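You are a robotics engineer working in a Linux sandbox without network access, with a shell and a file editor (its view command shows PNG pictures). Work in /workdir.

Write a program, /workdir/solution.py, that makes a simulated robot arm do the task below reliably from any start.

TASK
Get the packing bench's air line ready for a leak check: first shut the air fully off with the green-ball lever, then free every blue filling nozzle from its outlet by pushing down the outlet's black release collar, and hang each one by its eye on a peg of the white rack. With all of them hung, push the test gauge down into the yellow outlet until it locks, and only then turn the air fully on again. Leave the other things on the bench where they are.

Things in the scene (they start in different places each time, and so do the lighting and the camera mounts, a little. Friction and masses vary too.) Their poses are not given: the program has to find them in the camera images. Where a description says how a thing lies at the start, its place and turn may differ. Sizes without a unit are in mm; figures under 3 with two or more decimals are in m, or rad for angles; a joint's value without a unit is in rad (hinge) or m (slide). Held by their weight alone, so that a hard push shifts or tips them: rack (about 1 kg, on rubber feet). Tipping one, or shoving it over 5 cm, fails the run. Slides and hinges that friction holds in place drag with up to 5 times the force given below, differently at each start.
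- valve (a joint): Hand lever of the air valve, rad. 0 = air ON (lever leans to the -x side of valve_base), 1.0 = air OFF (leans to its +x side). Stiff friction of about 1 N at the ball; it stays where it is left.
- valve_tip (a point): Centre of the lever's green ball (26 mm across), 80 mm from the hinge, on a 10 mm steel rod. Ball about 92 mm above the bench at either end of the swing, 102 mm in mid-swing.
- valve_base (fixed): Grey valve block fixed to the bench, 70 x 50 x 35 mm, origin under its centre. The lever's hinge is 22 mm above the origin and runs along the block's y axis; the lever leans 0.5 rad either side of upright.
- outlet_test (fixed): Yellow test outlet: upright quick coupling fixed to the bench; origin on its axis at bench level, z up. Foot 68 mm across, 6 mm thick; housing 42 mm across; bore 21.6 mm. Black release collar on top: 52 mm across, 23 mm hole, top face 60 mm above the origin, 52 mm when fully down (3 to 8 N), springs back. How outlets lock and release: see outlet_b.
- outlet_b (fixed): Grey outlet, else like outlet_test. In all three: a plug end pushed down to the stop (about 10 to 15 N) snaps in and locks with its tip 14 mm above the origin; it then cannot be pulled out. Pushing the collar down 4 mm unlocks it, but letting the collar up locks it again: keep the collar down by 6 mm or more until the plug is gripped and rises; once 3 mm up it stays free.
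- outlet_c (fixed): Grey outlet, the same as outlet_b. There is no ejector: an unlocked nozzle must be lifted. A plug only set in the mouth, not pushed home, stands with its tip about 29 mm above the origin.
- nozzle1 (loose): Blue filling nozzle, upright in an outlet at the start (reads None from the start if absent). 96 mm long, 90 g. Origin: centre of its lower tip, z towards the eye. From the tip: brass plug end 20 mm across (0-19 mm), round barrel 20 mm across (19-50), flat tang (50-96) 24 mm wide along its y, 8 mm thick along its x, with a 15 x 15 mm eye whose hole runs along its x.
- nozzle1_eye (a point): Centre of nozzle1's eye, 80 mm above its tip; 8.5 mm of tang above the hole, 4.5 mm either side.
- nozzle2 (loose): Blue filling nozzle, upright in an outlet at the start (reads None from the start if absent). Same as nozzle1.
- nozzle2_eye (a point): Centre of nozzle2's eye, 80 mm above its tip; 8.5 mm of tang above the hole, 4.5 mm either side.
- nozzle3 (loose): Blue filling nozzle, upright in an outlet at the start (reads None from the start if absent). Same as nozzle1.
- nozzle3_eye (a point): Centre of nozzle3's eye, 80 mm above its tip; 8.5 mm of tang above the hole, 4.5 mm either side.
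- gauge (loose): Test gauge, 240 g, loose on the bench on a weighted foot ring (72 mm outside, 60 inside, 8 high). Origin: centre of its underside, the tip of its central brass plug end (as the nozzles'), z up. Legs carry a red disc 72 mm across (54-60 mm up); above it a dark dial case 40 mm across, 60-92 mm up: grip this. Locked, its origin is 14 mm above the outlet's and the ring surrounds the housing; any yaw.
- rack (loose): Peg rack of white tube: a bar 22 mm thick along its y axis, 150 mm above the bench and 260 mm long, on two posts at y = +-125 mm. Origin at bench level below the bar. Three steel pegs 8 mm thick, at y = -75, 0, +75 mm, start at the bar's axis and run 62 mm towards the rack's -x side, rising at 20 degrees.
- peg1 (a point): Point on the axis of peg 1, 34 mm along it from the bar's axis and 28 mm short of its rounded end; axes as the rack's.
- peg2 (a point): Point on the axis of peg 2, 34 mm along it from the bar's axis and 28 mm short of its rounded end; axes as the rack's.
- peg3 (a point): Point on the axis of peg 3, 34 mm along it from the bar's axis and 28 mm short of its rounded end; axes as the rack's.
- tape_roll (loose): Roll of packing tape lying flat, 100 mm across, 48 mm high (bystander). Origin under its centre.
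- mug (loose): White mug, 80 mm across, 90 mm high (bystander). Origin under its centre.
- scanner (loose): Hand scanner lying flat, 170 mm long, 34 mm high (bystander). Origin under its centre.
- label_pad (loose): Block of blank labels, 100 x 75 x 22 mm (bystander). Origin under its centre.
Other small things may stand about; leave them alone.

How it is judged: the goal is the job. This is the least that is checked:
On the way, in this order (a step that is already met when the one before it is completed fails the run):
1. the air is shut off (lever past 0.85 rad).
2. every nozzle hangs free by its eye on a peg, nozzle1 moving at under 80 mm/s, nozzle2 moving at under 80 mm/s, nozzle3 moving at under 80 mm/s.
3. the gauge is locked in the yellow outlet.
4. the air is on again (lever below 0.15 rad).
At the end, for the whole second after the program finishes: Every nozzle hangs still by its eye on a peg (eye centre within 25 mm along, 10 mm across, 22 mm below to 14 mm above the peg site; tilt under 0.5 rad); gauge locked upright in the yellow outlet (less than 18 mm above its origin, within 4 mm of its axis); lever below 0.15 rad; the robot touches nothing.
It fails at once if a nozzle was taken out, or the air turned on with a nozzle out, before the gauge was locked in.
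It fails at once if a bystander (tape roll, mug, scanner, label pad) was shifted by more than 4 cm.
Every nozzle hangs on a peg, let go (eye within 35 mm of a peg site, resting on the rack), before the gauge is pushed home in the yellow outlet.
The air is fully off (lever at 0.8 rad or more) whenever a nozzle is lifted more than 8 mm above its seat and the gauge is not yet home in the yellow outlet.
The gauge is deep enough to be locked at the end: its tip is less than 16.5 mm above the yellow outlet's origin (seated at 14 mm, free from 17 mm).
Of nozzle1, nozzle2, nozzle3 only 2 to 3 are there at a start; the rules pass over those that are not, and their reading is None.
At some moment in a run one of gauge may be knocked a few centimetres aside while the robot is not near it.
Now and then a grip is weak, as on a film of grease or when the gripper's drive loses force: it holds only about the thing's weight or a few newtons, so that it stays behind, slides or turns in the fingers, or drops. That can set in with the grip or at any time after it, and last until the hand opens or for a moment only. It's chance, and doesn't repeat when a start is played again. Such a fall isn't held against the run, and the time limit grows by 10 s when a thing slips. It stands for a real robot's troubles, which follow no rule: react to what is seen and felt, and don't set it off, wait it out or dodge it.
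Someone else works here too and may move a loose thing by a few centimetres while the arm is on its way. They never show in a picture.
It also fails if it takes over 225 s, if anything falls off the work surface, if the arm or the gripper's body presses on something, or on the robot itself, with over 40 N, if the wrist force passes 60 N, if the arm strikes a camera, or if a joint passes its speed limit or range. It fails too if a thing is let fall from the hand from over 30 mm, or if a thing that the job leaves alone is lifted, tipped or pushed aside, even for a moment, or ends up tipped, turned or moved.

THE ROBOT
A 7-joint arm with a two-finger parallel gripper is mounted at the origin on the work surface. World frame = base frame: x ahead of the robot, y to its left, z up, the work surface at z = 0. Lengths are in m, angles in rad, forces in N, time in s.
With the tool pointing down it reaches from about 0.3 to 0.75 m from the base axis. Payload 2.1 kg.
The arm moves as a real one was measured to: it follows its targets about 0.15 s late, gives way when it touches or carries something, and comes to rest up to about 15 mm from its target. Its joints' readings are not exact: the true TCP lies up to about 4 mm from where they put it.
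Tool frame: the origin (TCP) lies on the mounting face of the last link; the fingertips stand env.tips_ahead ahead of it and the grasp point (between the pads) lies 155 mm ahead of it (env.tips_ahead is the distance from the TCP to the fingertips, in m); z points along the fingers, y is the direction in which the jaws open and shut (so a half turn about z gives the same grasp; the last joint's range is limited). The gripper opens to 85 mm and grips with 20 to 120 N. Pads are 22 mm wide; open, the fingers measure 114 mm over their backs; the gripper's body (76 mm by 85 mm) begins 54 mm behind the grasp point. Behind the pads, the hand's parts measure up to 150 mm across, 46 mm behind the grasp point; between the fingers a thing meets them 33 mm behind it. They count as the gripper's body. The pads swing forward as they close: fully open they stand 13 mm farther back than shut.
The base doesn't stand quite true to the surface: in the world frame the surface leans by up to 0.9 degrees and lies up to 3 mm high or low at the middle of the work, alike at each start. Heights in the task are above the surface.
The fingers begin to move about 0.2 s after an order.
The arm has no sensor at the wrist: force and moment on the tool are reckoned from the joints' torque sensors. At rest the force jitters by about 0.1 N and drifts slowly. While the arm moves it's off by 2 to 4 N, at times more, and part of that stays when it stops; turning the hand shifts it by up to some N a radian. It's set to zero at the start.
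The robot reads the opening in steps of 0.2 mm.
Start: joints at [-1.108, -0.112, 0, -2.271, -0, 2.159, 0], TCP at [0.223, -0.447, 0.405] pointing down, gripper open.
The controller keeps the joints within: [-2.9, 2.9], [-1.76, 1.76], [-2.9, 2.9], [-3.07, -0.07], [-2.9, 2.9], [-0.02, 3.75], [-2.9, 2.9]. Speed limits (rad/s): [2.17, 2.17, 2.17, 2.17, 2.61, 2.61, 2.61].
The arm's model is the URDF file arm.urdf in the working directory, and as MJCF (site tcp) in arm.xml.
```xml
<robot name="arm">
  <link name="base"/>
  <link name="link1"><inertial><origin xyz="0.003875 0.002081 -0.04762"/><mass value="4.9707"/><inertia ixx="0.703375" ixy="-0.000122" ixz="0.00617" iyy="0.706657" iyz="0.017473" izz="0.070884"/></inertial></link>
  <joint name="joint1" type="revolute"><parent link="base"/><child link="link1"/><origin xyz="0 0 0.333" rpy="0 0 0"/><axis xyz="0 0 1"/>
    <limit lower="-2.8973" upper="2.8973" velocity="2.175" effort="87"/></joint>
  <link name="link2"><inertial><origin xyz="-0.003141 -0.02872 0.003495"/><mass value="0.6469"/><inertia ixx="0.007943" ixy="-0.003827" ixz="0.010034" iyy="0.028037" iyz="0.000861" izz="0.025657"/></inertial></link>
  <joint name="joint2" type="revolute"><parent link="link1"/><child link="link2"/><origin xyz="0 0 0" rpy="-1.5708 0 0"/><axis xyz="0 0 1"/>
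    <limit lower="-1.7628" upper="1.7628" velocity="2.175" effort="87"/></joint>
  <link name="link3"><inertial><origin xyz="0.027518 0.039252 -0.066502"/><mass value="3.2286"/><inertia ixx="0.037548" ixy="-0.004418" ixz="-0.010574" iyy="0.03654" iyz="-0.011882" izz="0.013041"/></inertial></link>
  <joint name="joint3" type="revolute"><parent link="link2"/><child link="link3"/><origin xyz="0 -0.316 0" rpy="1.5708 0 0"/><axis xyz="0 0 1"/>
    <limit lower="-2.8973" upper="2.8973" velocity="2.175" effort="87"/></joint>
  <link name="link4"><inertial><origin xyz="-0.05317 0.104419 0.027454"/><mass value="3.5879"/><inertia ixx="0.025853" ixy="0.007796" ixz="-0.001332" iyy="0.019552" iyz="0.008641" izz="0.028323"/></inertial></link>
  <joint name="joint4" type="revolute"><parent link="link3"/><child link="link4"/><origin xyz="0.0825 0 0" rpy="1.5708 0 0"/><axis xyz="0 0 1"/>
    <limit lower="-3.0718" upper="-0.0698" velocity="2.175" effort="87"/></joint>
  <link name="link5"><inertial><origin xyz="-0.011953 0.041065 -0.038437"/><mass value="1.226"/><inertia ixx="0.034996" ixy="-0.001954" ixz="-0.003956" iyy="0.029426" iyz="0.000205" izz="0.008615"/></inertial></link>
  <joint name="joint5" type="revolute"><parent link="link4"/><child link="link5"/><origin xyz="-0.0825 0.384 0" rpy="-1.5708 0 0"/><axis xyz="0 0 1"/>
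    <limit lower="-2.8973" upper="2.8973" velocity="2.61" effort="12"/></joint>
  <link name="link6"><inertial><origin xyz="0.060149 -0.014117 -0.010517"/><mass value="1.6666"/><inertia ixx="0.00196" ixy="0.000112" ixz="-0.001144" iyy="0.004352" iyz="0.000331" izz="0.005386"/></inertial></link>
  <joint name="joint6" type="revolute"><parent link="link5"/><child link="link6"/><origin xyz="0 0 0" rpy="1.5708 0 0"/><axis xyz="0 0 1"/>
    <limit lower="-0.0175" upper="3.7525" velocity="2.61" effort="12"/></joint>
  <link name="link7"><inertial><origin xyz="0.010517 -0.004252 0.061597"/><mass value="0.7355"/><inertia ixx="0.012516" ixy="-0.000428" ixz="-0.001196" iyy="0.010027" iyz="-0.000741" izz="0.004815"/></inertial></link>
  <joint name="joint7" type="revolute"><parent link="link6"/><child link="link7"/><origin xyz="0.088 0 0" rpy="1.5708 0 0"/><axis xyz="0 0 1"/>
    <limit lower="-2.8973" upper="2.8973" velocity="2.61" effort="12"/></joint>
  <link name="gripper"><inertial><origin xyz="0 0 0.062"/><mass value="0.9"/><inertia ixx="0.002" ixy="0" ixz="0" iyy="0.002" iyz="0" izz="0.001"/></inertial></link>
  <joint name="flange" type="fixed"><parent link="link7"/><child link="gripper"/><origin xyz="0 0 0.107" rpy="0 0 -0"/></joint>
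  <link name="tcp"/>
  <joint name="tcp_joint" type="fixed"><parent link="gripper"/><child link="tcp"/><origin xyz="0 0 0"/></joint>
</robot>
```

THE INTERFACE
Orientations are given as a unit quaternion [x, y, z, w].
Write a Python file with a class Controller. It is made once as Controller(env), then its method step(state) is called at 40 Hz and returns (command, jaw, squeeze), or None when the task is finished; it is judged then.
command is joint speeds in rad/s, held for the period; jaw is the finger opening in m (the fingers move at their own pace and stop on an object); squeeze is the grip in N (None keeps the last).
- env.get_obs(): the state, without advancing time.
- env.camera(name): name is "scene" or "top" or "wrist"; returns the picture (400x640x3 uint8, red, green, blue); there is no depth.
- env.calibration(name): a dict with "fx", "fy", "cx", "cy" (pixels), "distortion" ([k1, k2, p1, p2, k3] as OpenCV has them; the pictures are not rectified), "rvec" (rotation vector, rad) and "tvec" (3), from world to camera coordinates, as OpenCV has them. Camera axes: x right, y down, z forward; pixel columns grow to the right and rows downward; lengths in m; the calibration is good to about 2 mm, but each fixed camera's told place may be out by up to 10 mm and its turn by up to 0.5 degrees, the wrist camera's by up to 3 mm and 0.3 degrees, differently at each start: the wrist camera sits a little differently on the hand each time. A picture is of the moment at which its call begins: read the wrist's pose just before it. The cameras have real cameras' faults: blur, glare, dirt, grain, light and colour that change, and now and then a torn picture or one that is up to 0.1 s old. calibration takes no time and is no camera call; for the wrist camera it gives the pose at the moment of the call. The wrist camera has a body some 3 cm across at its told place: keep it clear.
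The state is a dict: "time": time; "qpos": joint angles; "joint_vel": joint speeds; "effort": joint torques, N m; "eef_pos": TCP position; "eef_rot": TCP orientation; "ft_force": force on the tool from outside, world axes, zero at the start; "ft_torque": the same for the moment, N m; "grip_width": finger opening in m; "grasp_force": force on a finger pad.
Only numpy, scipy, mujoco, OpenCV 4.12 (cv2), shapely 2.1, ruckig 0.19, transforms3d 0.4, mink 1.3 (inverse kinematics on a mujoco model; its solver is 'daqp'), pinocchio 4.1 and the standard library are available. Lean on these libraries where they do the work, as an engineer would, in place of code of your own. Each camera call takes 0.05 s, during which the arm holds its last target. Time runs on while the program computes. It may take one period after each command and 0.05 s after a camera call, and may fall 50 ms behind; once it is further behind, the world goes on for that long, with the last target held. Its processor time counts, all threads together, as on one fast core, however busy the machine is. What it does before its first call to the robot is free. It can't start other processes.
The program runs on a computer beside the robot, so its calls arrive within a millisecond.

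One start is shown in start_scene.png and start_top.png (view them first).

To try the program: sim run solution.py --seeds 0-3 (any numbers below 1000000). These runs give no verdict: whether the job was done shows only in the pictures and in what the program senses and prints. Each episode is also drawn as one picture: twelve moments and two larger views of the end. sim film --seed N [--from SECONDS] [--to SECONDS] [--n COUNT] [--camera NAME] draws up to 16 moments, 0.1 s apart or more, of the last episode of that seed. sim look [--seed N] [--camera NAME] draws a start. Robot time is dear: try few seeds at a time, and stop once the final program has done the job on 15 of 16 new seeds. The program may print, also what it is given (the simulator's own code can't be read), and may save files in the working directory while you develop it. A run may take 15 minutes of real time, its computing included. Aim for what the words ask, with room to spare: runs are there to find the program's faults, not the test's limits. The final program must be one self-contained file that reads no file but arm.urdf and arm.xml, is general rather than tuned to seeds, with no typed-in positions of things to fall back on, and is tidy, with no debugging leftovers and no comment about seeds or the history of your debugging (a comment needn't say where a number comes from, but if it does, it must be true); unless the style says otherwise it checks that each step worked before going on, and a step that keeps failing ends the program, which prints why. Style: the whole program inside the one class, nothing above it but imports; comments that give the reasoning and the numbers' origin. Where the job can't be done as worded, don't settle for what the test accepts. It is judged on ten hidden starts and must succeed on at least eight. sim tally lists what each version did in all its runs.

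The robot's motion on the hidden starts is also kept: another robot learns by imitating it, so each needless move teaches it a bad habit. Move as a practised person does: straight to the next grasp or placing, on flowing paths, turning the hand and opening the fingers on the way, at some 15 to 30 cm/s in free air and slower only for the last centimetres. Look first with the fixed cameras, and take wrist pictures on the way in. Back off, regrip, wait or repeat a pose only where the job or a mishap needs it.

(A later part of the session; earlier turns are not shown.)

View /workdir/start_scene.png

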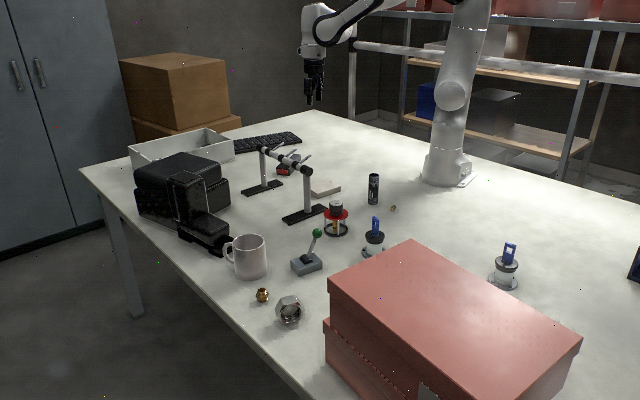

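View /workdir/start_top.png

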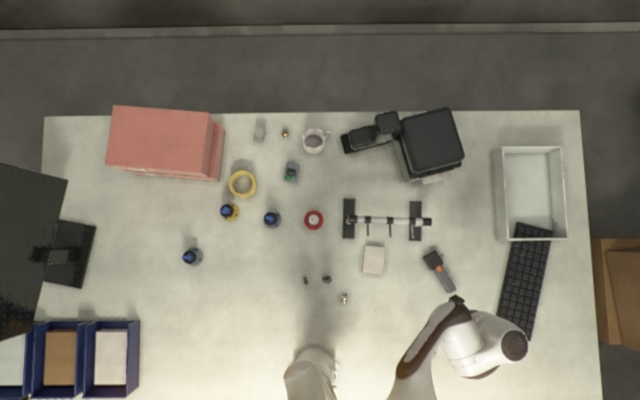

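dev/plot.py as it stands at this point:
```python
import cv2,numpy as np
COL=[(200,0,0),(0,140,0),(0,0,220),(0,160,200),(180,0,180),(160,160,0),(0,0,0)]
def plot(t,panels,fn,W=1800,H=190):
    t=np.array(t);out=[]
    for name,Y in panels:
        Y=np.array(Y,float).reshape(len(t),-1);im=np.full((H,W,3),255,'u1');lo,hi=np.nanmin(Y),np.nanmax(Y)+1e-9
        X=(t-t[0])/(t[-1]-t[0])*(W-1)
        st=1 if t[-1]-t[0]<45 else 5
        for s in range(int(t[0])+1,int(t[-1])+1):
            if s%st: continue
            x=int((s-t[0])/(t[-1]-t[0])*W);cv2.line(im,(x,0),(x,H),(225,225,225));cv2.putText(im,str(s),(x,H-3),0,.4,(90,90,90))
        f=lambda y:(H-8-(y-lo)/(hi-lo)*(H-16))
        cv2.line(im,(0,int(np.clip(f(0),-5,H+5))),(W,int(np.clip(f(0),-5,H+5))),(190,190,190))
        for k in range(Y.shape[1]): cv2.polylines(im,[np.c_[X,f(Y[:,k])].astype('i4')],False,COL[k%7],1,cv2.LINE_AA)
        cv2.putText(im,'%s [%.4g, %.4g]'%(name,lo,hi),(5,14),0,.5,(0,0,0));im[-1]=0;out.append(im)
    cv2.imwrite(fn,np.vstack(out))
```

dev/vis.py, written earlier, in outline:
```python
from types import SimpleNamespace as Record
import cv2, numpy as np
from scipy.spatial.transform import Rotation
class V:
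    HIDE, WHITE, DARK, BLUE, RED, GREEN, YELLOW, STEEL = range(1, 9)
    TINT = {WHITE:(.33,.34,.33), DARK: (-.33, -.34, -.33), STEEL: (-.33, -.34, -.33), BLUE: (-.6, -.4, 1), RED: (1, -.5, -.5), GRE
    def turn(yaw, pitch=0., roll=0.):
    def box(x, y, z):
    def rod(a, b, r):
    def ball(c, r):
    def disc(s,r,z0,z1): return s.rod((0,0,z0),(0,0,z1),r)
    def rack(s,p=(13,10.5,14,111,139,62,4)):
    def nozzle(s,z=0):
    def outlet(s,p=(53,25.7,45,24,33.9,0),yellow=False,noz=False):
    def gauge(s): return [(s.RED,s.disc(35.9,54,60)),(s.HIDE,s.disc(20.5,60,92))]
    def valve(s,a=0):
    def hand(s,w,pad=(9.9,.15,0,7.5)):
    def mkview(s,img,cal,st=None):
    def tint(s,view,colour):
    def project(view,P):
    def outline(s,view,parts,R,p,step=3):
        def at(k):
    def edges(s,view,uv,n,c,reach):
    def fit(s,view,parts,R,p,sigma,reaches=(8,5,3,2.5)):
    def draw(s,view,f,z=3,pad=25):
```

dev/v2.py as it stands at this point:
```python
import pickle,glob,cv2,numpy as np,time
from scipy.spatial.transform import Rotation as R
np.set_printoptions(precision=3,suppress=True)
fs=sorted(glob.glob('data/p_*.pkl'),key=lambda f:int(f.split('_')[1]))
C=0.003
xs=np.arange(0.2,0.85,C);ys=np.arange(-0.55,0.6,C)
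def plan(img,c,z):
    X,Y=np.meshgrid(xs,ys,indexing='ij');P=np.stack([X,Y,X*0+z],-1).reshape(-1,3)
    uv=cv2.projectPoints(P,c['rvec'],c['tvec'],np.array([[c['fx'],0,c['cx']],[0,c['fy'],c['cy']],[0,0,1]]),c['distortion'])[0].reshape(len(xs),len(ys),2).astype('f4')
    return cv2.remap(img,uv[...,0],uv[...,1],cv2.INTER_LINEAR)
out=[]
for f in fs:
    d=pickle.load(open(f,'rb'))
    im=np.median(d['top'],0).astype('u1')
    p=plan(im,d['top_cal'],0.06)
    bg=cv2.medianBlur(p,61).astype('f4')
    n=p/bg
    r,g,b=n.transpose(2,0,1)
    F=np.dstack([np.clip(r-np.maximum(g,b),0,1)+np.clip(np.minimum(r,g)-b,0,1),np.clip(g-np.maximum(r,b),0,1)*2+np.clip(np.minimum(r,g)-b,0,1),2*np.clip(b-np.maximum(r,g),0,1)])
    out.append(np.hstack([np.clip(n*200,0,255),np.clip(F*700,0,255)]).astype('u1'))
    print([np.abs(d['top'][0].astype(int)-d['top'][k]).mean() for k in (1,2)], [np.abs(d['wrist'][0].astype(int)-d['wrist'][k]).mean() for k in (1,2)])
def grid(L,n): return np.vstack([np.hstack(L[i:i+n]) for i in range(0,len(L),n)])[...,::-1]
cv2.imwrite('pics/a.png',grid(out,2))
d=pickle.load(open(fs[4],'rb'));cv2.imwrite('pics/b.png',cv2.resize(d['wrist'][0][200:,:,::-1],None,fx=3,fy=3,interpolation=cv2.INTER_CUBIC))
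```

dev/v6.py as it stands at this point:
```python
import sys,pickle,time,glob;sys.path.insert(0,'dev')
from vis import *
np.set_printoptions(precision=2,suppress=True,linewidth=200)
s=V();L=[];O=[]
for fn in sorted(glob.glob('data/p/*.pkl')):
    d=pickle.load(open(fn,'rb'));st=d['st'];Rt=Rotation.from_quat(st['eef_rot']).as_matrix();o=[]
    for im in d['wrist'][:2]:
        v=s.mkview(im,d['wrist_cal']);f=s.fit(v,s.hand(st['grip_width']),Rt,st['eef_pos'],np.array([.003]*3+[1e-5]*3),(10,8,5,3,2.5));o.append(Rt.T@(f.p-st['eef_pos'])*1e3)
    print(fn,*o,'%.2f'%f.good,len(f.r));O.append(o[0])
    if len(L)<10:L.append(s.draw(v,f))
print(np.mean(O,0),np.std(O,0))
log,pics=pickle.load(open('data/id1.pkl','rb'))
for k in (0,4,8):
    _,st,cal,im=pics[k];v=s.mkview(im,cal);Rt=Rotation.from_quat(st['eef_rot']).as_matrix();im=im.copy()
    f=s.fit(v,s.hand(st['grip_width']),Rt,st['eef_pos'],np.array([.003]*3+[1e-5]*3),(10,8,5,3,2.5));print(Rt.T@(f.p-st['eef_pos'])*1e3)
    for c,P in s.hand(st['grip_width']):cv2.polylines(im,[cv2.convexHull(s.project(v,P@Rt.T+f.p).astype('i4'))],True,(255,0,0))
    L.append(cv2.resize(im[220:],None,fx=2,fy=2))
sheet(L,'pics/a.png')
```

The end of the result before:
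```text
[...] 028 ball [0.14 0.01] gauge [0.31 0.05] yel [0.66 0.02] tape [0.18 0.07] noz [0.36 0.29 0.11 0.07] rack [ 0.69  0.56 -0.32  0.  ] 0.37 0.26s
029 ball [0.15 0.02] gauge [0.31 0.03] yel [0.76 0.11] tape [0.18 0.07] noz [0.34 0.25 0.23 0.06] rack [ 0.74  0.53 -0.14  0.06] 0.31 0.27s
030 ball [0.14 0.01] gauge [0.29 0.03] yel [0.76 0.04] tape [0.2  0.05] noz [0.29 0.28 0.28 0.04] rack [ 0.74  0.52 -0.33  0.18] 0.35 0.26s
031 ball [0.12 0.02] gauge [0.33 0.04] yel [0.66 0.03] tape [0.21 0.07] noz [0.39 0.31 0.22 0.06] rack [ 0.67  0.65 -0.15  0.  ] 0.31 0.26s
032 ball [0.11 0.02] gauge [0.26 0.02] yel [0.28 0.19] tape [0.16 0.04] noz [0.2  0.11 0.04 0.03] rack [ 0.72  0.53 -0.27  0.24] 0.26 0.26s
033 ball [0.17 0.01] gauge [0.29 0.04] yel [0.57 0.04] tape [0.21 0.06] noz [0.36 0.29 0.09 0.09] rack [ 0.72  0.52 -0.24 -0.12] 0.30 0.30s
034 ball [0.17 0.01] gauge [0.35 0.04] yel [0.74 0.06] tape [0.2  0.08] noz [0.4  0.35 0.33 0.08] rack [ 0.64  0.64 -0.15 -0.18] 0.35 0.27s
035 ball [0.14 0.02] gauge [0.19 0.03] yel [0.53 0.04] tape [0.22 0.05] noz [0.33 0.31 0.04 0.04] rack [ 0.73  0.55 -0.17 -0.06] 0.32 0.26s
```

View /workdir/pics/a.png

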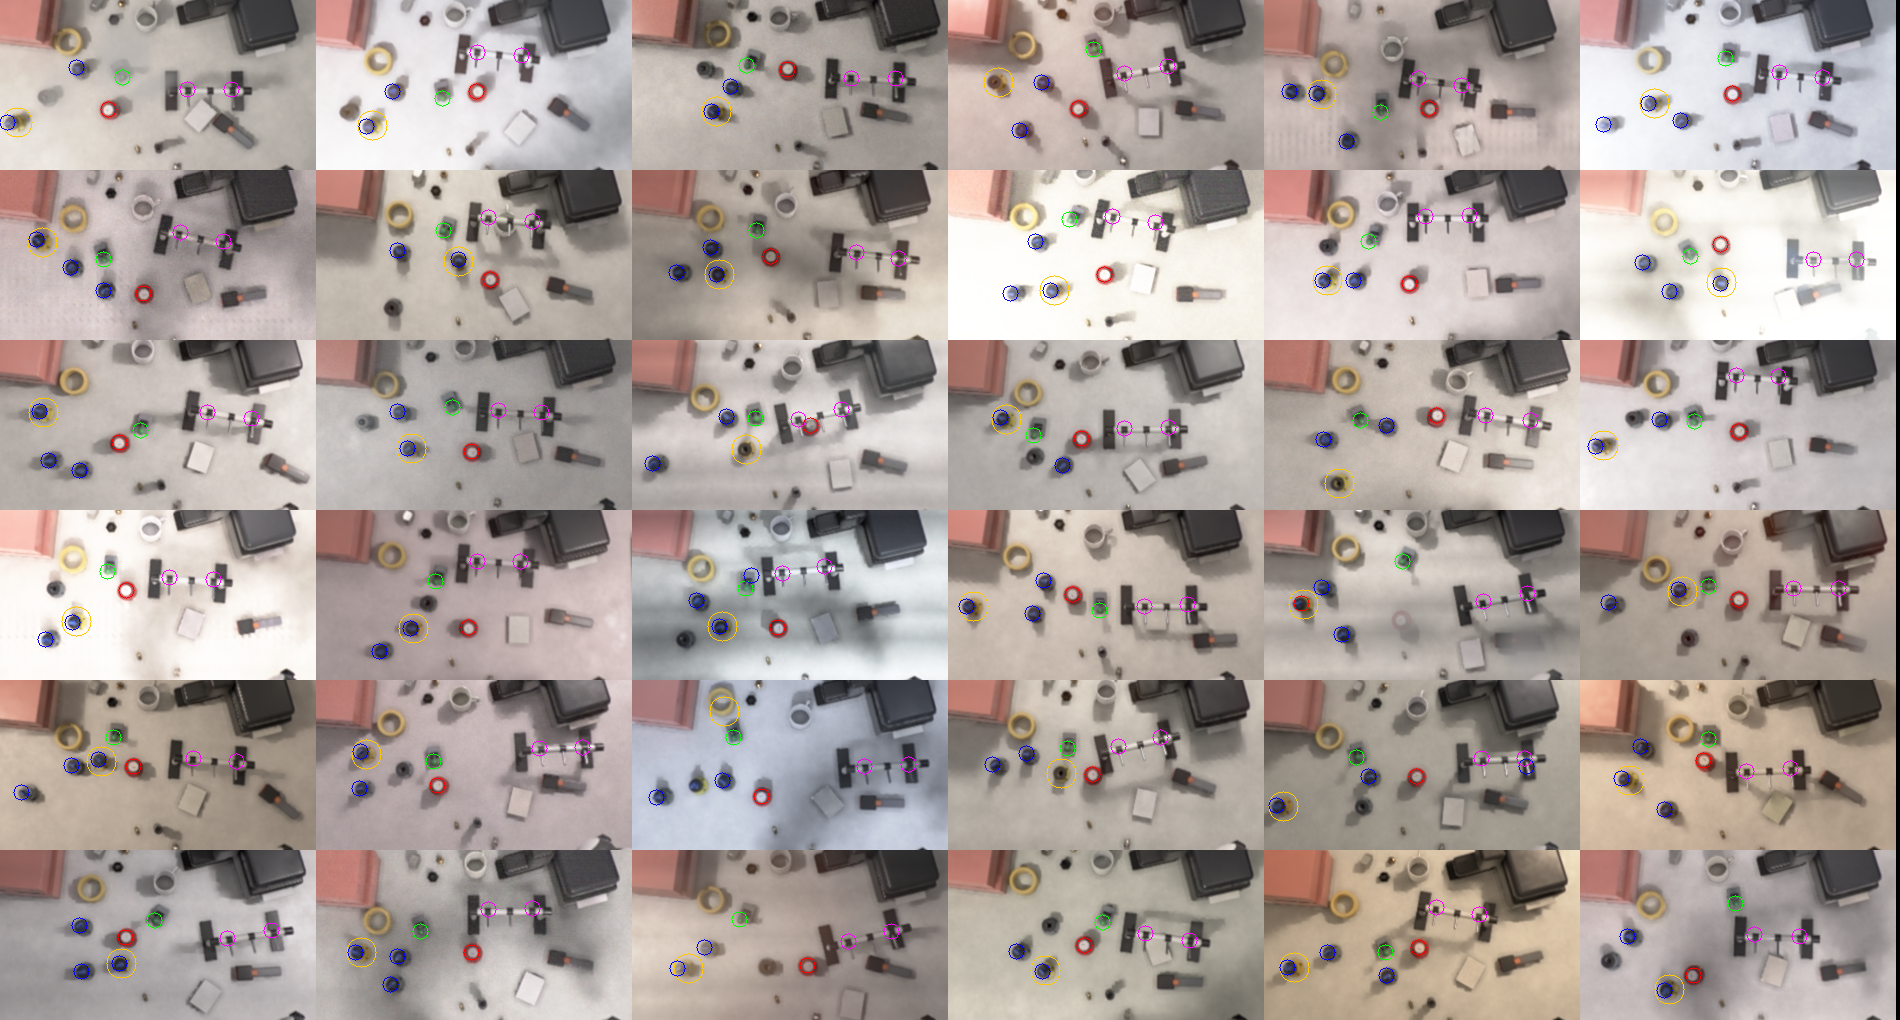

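```bash
cd /workdir; cat > solution.py <<'E'
from types import SimpleNamespace as Record

import cv2
import mujoco
import numpy as np
from scipy.spatial.transform import Rotation


class Controller:
    """Air off, nozzles onto the rack, gauge into the yellow outlet, air on.

    The job is one generator that yields once per control period. The top camera finds things
    roughly; on the way in, their outlines are fitted to wrist pictures and filtered. Motion is a
    sum of overlapping smooth strokes, so corners round off and corrections blend in.

    A hand pose is (x, y, z, yaw, pitch, roll) of the point between the shut fingertips, with all
    angles zero when the hand points down and its camera is on the robot's side. Shapes are
    written in mm; everything else is in m, rad, N and s.
    """

    class Failure(Exception):
        """A step kept failing, or cannot be done safely."""

    PERIOD = 0.025
    TRIES = 4
    CRUISE = 0.28
    DOWN = np.diag([1., -1., -1.])

    # The arm as fitted to a recording of free moves: joint and Cartesian springs and dampers
    # towards the target, dry friction and a steady torque in each joint, and a dead time.
    JOINT_K, JOINT_D = np.diag([40., 30, 50, 25, 35, 25, 10]), np.diag([4., 6, 5, 5, 3, 2, 1])
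    TOOL_K, TOOL_D = np.diag([750.] * 3 + [15.] * 3), np.diag([37.] * 3 + [2.] * 3)
    FRICTION = np.array([.9, 1.3, .7, 1., .9, .9, .48])
    BIAS = np.array([0, -.7, -.1, .42, 0, -.19, .08])
    LAG = 0.1
    MOVED = [0, 1, 3, 4, 5, 6]  # joint 3 stays at zero, which keeps the elbow up

    # Paints of a shape's parts. HIDE only covers others; the rest have an RGB weighting in which
    # they are brighter than their surroundings.
    HIDE, WHITE, DARK, STEEL, BLUE, RED, GREEN, YELLOW = range(1, 9)
    TINT = {WHITE: (.33, .34, .33), DARK: (-.33, -.34, -.33), STEEL: (-.33, -.34, -.33),
            BLUE: (-.6, -.4, 1), RED: (1, -.5, -.5), GREEN: (-.6, 1, -.4), YELLOW: (.5, .5, -1)}

    PEG_RISE = np.radians(20)
    PEG_AXIS = np.array([-np.cos(PEG_RISE), 0, np.sin(PEG_RISE)])
    EYE = np.array([0, 0, .080])

    def __init__(self, env):
        self.env = env
        cv2.setNumThreads(1)
        self.model = mujoco.MjModel.from_xml_path('arm.xml')
        self.data = mujoco.MjData(self.model)
        self.tip = np.array([0, 0, env.tips_ahead])
        self.state = self.target = None
        self.jaw, self.squeeze = 0.085, 20.
        self.strokes, self.lead = [], 0.
        self.integral, self.anti_friction = np.zeros(7), np.zeros(7)
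        self.push, self.push_now = np.zeros(3), np.zeros(3)
        self.soft = np.zeros(3)
        self.force = np.zeros(3)
        self.mount, self.squint = np.zeros(3), np.zeros(3)
        self.things, self.held = [], None
        self.hung = []
        self.make_shapes()
        self.make_plan_grid()
        self.job = self.run()

    def step(self, state):
        self.state = state
        self.force += 0.35 * (state['ft_force'] - self.force)
        try:
            next(self.job)
        except StopIteration:
            return None
        except self.Failure as why:
            print(f'Stopped at {self.now:.1f} s: {why}')
            return None
        return self.track(), self.jaw, self.squeeze

    def say(self, text):
        print(f'{self.now:5.1f} s  {text}')

    # ---------------------------------------------------------------- the job

    def run(self):
        self.target = self.state['qpos'].copy()
        self.solved = self.target.copy()
        self.last = self.state
        self.base = self.pose()
        self.survey()
        yield from self.find_camera_mount()
        yield from self.turn_valve(1.)
        while self.full_outlets():
            outlet = min(self.full_outlets(), key=lambda o: np.linalg.norm(o.p - self.goal[:3]))
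            yield from self.move_nozzle(outlet)
        yield from self.fit_gauge()
        yield from self.turn_valve(0.)
        yield from self.wait_until(self.arrival + self.LAG)
        self.say('done')

    def full_outlets(self):
        return [outlet for outlet in self.outlets if outlet.full]

    def turn_valve(self, angle):
        """Grip the ball and lead it along its arc to the stop."""
        valve = self.valve
        for _ in range(self.TRIES):
            self.jaw, self.squeeze = 0.046, 25.
            lean = self.clearest([(0, 0, 0), (0, 0, .2), (0, 0, -.2), (0, 0, .4), (0, 0, -.4)], valve,
                                 lambda turn: [self.at_ball(a, turn) for a in (0, .5, 1)])
            grip = lambda a, rise=0.: self.at_ball(a, lean, rise)
            if not (yield from self.close_in(valve, lambda: grip(valve.angle, .036))):
                continue
            start = valve.angle
            self.stroke(grip(start), 0.09)
            yield from self.wait_until(self.arrival - 0.15)
            if (yield from self.close_on(0.026)):
                # Aim a little past the stop: the arm is soft and lags under the lever's drag.
                sign = np.sign(angle - start)
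                self.stroke(grip(angle + 0.12 * sign), duration=1.3,
                            bulge=grip((start + angle) / 2)[2] - (grip(start)[2] + grip(angle + .12 * sign)[2]) / 2)
                while self.now < self.arrival + 0.6 and sign * (self.lever_in_hand() - angle) < -0.015:
                    yield
                valve.angle = np.clip(self.lever_in_hand(), 0, 1)
                self.relax()
            yield from self.let_go(0.046)
            self.stroke(grip(valve.angle, .06), 0.15)
            yield from self.wait(0.45)
            yield from self.read_lever()
            if abs(valve.angle - angle) < 0.09:
                self.say(f'air {"off" if angle else "on"}, lever at {valve.angle:.2f} rad')
                return
            self.say(f'lever only at {valve.angle:.2f} rad')
        raise self.Failure('the lever would not go to its stop')

    def at_ball(self, angle, turn, rise=0.):
        """Hand pose with the fingertips 11 mm past the centre of the lever's ball."""
        angles = np.add(turn, (self.yaw(self.valve.R), 0, 0))
        ball = self.valve.p + self.valve.R @ self.ball_at(angle) / 1000
        return np.r_[ball + self.turn(*angles)[:, 2] * (rise - 0.011), angles]

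    def lever_in_hand(self):
        pose = self.pose()
        ball = pose[:3] + self.turn(*pose[3:])[:, 2] * 0.011
        return 0.5 + np.arcsin(np.clip((ball - self.valve.p) @ self.valve.R[:, 0] / 0.08, -1, 1))

    def read_lever(self):
        """Set the lever's angle to the one at which a picture shows the ball."""
        angles = np.linspace(-0.1, 1.1, 61)
        for _ in range(3):
            view = yield from self.wrist_view()
            green = self.tint(view, self.GREEN)
            balls = self.valve.p + np.array([self.ball_at(a) for a in angles]) @ self.valve.R.T / 1000
            rim = np.linspace(0, 2 * np.pi, 16, endpoint=False)
            rim = np.c_[np.cos(rim), np.sin(rim)] @ view.R[:2]
            inner, outer = (self.sample(green, self.project(view, balls[:, None] + r * rim)).mean(1)
                            for r in (0.0095, 0.016))
            if (inner - outer).max() > 0.04:
                self.valve.angle = float(np.clip(angles[np.argmax(inner - outer)], 0, 1))
                return

    def move_nozzle(self, outlet):
        for _ in range(self.TRIES):
            if not (yield from self.free_nozzle(outlet)):
                if not outlet.full:
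                    return
                continue
            if (yield from self.hang_nozzle()):
                return
            raise self.Failure('lost a nozzle')
        raise self.Failure('a nozzle would not come out of its outlet')

    def free_nozzle(self, outlet):
        """Press the collar with the fingertips astride the tang, shut them on its edges and lift.

        Gripping the edges leaves the eye open between the fingers, ready for the peg.
        """
        self.jaw, self.squeeze = 0.037, 40.
        above = lambda height: np.r_[outlet.p + outlet.R[:, 2] * height, self.yaw(outlet.R), 0, 0]
        if not (yield from self.close_in(outlet, lambda: above(0.124))):
            raise self.Failure('nozzle not seen')
        self.stroke(above(0.054), 0.09)
        rest = self.force[2]
        while self.now < self.arrival - 0.25:
            yield
            if self.force[2] - rest > 12:
                self.relax()
                self.say('the fingers met something above the collar')
                return False
        # The collar's spring takes up to 8 N, and the joints' friction some more.
        self.soft[:], self.push[2] = (0, 0, 1), -13
        yield from self.wait_until(self.arrival + 0.2)
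        yield from self.wait_for(lambda: self.speed() < 0.004, 1.)
        depth = above(0.060)[2] - self.pose()[2]
        self.say(f'collar down {depth * 1000:.1f} mm, {self.force[2] - rest:.1f} N')
        self.soft[:] = 1
        gripped = depth > 0.003 and (yield from self.close_on(0.024))
        if gripped:
            R, p = self.in_tool(self.turn(self.pose()[3]), np.r_[above(0.07)[:2], self.pose()[2] - 0.038])
            self.held = Record(shape=self.NOZZLE, R=R, p=p * (1, 0, 1), width=self.state['grip_width'],
                               paint=self.BLUE, drop=0.04)
            self.relax()
            self.soft[:] = 1, 1, 0
            self.stroke(self.goal + (0, 0, 0.06, 0, 0, 0), 0.10)
            locked = yield from self.wait_for(lambda: self.force[2] - rest < -14, self.arrival - self.now - 0.35)
            if not locked and (yield from self.check_hold()):
                self.soft[:] = 0
                outlet.full = False
                return True
        self.say('the nozzle stayed behind')
        self.relax()
        yield from self.let_go(0.037)
        return False

    def hang_nozzle(self):
        peg = next(y for y in (0.075, 0., -0.075) if y not in self.hung)
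        for _ in range(self.TRIES):
            # The camera only sees the pegs from above, so the path arcs over and comes down before one.
            lookout = lambda: self.on_peg(peg, 0.088, 0) + (0, 0, 0.1, 0, 0, 0)
            if not (yield from self.close_in(self.rack, lookout)):
                raise self.Failure('the rack is not to be seen')
            self.stroke(self.on_peg(peg, 0.088, 0.26), 0.14)
            yield from self.wait_until(self.arrival - 0.55)
            if not (yield from self.check_hold()):
                return False
            self.stroke(self.on_peg(peg, 0.088, 0.26), duration=0.45)
            yield from self.wait_until(self.arrival - 0.2)
            self.stroke(self.on_peg(peg, 0.046, 0.26), 0.045)
            yield from self.wait_until(self.arrival - 0.35)
            self.stroke(self.on_peg(peg, 0.036, 0.06, sag=0.0015), duration=0.7)
            yield from self.wait_until(self.arrival)
            yield from self.check_hold()
            yield from self.let_go(0.042)
            self.stroke(self.goal + (0, 0, 0.08, 0, 0, 0), 0.16)
            yield from self.wait_until(self.arrival - 0.3)
            yield from self.wrist_view()
            self.hung.append(peg)
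            self.say('nozzle hung')
            return True

    def on_peg(self, peg, along, tilt, sag=0.):
        """Hand pose that puts the held nozzle's eye on a peg's axis, its top tilted to the bar."""
        eye = self.rack.p + self.rack.R @ ((0, peg, 0.15 - sag) + along * self.PEG_AXIS)
        up = self.DOWN @ self.held.R[:, 2]
        angles = self.yaw(self.rack.R), tilt - np.arctan2(up[0], up[2]), 0
        return self.carrying(self.EYE, eye, angles)

    def carrying(self, point, place, angles):
        """Hand pose with these angles that puts a point of the held thing at a place."""
        offset = self.held.p + self.held.R @ point - self.tip
        return np.r_[place - self.turn(*angles) @ self.DOWN @ offset, angles]

    def fit_gauge(self):
        for _ in range(self.TRIES):
            if (yield from self.take_gauge()) and (yield from self.plug_gauge()):
                return
        raise self.Failure('the gauge would not lock in the yellow outlet')

    def take_gauge(self):
        gauge = self.gauge
        self.jaw, self.squeeze = 0.066, 60.
        at = lambda turn, rise=0.: np.r_[gauge.p + gauge.R[:, 2] * (0.0645 + rise), turn]
        turn = self.clearest([(a, 0, 0) for a in (0, .4, -.4, .8, -.8, 1.2, -1.2)], gauge, lambda t: [at(t)])
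        if not (yield from self.close_in(gauge, lambda: at(turn, 0.046))):
            return False
        self.stroke(at(turn), 0.09)
        yield from self.wait_until(self.arrival - 0.1)
        self.soft[:] = 1, 1, 0
        if (yield from self.close_on(0.040)):
            R, p = self.in_tool(gauge.R, gauge.p)
            self.held = Record(shape=self.GAUGE, R=R, p=p * (1, 0, 1), width=self.state['grip_width'],
                               paint=self.RED, drop=0.065)
            self.soft[:], self.push[2] = 0, 2.4  # its weight
            self.stroke(self.goal + (0, 0, 0.04, 0, 0, 0), 0.12)
            yield from self.wait(0.3)
            return True
        yield from self.let_go(0.066)
        return False

    def plug_gauge(self):
        outlet = self.test_outlet
        turn = self.goal[3:]
        at = lambda height: self.carrying(np.zeros(3), outlet.p + outlet.R[:, 2] * height, turn)
        yield from self.close_in(outlet, lambda: at(0.085))
        if not (yield from self.check_hold()):
            return False
        self.stroke(at(0.068), duration=0.6)
        yield from self.wait_until(self.arrival - 0.1)
        rest = self.force[2]
        self.stroke(at(0.026), 0.04)
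        yield from self.wait_for(lambda: self.pose()[2] < at(0.058)[2], 2.)
        self.soft[:] = 1, 1, 0
        yield from self.wait_until(self.arrival - 0.2)
        self.stroke(at(0.014), duration=0.6)
        self.soft[:], self.push[2] = 1, -22
        yield from self.wait_until(self.arrival + 0.1)
        yield from self.wait_for(lambda: self.speed() < 0.003, 1.)
        self.say(f'gauge at {(self.pose()[2] - at(0.)[2]) * 1000:.1f} mm, {self.force[2] - rest:.1f} N')
        yield from self.check_hold()
        self.relax()
        yield from self.let_go(0.060)
        self.gauge.p = outlet.p + (0, 0, 0.014)
        return True

    # ---------------------------------------------------------------- shared steps

    def close_in(self, thing, goal):
        """Travel to goal(), steering by pictures of the thing. Returns shortly before arrival."""
        self.travel(goal())
        self.blur(thing, 0.0015, 0.004)
        seen = missed = 0
        while missed < 6:
            near = self.arrival - self.now
            if near < 1.3 and (near < 0.3 or self.in_sight(thing)):
                if (yield from self.look(thing)):
                    seen += 1
                    change = self.stroke(goal(), 0.15, least=max(0.35, self.arrival - self.now - 0.1))
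                    if seen >= 2 and near < 0.65 and change < 0.004:
                        break
                elif near < 0.3:
                    missed += 1
            yield
        yield from self.wait_until(self.arrival - 0.25)
        return seen > 0

    def close_on(self, width):
        """Shut the fingers; true if they stop on something of about this width."""
        self.jaw = 0.
        yield from self.wait(0.25)
        yield from self.wait_for(lambda: self.state['grasp_force'] > 0.6 * self.squeeze
                                 or self.state['grip_width'] < width - 0.008, 0.7)
        self.say(f"grip {self.state['grip_width'] * 1000:.1f} mm {self.state['grasp_force']:.0f} N")
        return abs(self.state['grip_width'] - width) < 0.005

    def let_go(self, opening):
        self.jaw, self.held = opening, None
        self.push[:] = 0
        yield from self.wait_for(lambda: self.state['grip_width'] > opening - 0.008, 1.)
        self.soft[:] = 0

    def check_hold(self):
        """Measure where the held thing sits in the hand; false if it is not there."""
        held = self.held
        view = yield from self.wrist_view(bare=True)
        fit = yield from self.fit(view.from_tool, held.shape, held.R, held.p, (.003, .001, .003, .01, .03, .03))
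        if fit:
            self.say(f'hold {np.round((fit.p - held.p) * 1000, 1)} {fit.good:.2f}')
        return abs(self.state['grip_width'] - held.width) < 0.004

    def wait(self, seconds):
        yield from self.wait_until(self.now + seconds)

    def wait_until(self, time):
        while self.now < time:
            yield

    def wait_for(self, condition, seconds):
        end = self.now + seconds
        while not condition():
            if self.now >= end:
                return False
            yield
        return True

    # ---------------------------------------------------------------- paths

    @property
    def now(self):
        return self.state['time']

    @property
    def goal(self):
        return self.base + sum(stroke.change for stroke in self.strokes)

    @property
    def arrival(self):
        return max([stroke.start + stroke.duration for stroke in self.strokes], default=self.now)

    @staticmethod
    def progress(time, duration):
        """Share of a stroke done: smooth ramps of up to 0.6 s either side of a steady cruise."""
        ramp = min(duration / 2, 0.6)
        time = np.clip(time, 0, duration)
        up, down = np.minimum(time / ramp, 1), np.minimum((duration - time) / ramp, 1)
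        area = lambda u: ramp * (u ** 3 - u ** 4 / 2 - u + 0.5)
        return (time - ramp / 2 + area(up) - area(down)) / (duration - ramp)

    @staticmethod
    def pace(change, speed):
        """Duration of a stroke that keeps to this top speed, 1.2 rad/s and a gentle acceleration."""
        length = np.linalg.norm(change[:3])
        cruise = max(length / speed, np.linalg.norm(change[3:]) / 1.2)
        return max(cruise + min(cruise, 0.6), 2.4 * np.sqrt(length), 0.1)

    def stroke(self, goal, speed=CRUISE, duration=None, least=0., delay=0., bulge=0.):
        """Add a straight move, or an arc of height bulge, to those under way. Returns its size."""
        change = goal - self.goal
        duration = duration or max(self.pace(change, speed), least)
        self.strokes.append(Record(start=self.now + delay, duration=duration, change=change, bulge=bulge))
        return np.linalg.norm(change * (1, 1, 1, .05, .05, .05))

    def reference(self, times):
        poses = np.tile(self.base, (len(times), 1))
        for stroke in self.strokes:
            done = self.progress(times - stroke.start, stroke.duration)
            poses += done[:, None] * stroke.change
            poses[:, 2] += 4 * stroke.bulge * done * (1 - done)
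        return poses

    def relax(self):
        """Stop where the hand is, and stop pushing."""
        self.base, self.strokes = self.pose(), []
        self.push[:] = 0

    def travel(self, goal):
        """Rise, cross and sink, overlapping the three as far as the things on the way allow."""
        start = self.goal
        share = np.linspace(0, 1, 60)
        length = np.linalg.norm(goal[:2] - start[:2])
        floor = self.floor(start[:2] + share[:, None] * (goal - start)[:2])
        away = np.minimum(share, 1 - share) * length > 0.003
        if length < 0.012:
            self.stroke(goal, 0.15)
            return
        top = max(floor.max() + 0.01, start[2], goal[2] + 0.025)
        self.stroke(np.r_[start[:2], top, start[3:]])
        across = self.pace((goal - start) * (1, 1, 0, 1, 1, 1), self.CRUISE)
        sink = self.pace(np.r_[top - goal[2], 0, 0, 0], 0.14)
        ticks = np.linspace(0, across, 200)
        times = np.interp(share, self.progress(ticks, across), ticks)
        for delay in np.arange(0, 3, 0.05):
            height = self.reference(self.now + delay + times)[:, 2]
            if np.all(height[away] >= floor[away]):
                break
        for later in np.arange(max(across - sink + 0.3, 0), across + 0.05, 0.05):
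            if np.all((height - (top - goal[2]) * self.progress(times - later, sink))[away] >= floor[away]):
                break
        self.stroke(np.r_[goal[:2], top, goal[3:]], duration=across, delay=delay)
        self.stroke(goal, duration=sink, delay=delay + later)

    def obstacles(self, but=None):
        """Balls (x, y, z, radius) that cover everything tall enough to meet the hand."""
        def chain(thing, a, b, radius):
            return np.c_[thing.p + np.linspace(a, b, 12) @ thing.R.T, np.full(12, radius)]
        rack = self.rack
        balls = [chain(rack, (0, 0, .15), (0, y, .15), .014) for y in (-.13, .13)]
        balls += [chain(rack, (0, y, 0), (0, y, .15), .012) for y in (-.125, .125)]
        balls += [chain(rack, (0, y, .15), (0, y, .15) + .058 * self.PEG_AXIS, .005) for y in (-.075, 0, .075)]
        balls += [chain(rack, (-.03, y, .08), (-.03, y, .165), .014) for y in self.hung]
        balls += [chain(o, (0, 0, .03), (0, 0, .1), .013) for o in self.full_outlets() if o is not but]
        if but is not self.valve:
            balls.append(chain(self.valve, (0, 0, .022), self.ball_at(self.valve.angle) / 1000, .013))
        if but is not self.gauge and not (self.held and self.held.shape is self.GAUGE):
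            balls.append(chain(self.gauge, (0, 0, .03), (0, 0, .075), .026))
        return np.vstack(balls)

    def floor(self, places):
        """Lowest safe fingertip height over each place."""
        balls = self.obstacles()
        gap = np.linalg.norm(places[:, None] - balls[:, :2], axis=2) - balls[:, 3]
        top, drop = balls[:, 2] + balls[:, 3], self.held.drop if self.held else 0.
        # The fingers and their load reach 55 mm sideways; the knuckles 90 mm, but 40 mm higher.
        # Things the survey does not locate, like the mug, are taken to be up to 105 mm high.
        need = np.where(gap < 0.055, top + drop, np.where(gap < 0.09, top - 0.04, 0))
        return np.maximum(need.max(1), 0.105 + drop) + 0.018

    def clearance(self, pose, balls):
        """Least distance from the hand, taken as boxes, to the balls."""
        half = self.jaw * 500
        boxes = np.array([[(-12, -half - 12, 130), (12, half + 12, 173)],  # pads
                          [(-20, -half - 32, 100), (20, half + 32, 136)],  # finger links
                          [(-20, -66 - half / 5, 45), (20, 66 + half / 5, 100)],  # knuckles
                          [(-38, -43, 0), (38, 43, 101)],  # body
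                          [(-93, -27, 0), (-38, 7, 48)],  # camera
                          [(-55, -55, -150), (55, 55, 0)]]) / 1000  # wrist
        local = (balls[:, :3] - pose[:3]) @ self.turn(*pose[3:]) @ self.DOWN + self.tip
        outside = np.maximum(boxes[:, 0] - local[:, None], local[:, None] - boxes[:, 1])
        distance = np.linalg.norm(outside.clip(0), axis=2) + outside.max(2).clip(None, 0)
        return (distance - balls[:, 3:]).min()

    def clearest(self, turns, thing, poses):
        """The first of the hand's turns that leaves 14 mm of room at all poses, else the roomiest."""
        balls = self.obstacles(but=thing)
        room = [min(0.014, *(self.clearance(pose, balls) for pose in poses(turn))) for turn in turns]
        if max(room) < 0.002:
            raise self.Failure(f'the hand has no room at the {thing.name}')
        return np.array(turns[np.argmax(room)], float)

    # ---------------------------------------------------------------- following the path

    @staticmethod
    def turn(yaw, pitch=0., roll=0.):
        return Rotation.from_euler('ZYX', [yaw, pitch, roll]).as_matrix()

    @staticmethod
    def yaw(R):
        return np.arctan2(R[1, 0], R[0, 0])

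    def tool(self):
        return Rotation.from_quat(self.state['eef_rot']).as_matrix(), self.state['eef_pos']

    def pose(self):
        R, p = self.tool()
        return np.r_[p + R @ self.tip, Rotation.from_matrix(R @ self.DOWN).as_euler('ZYX')]

    def in_tool(self, R, p):
        tool_R, tool_p = self.tool()
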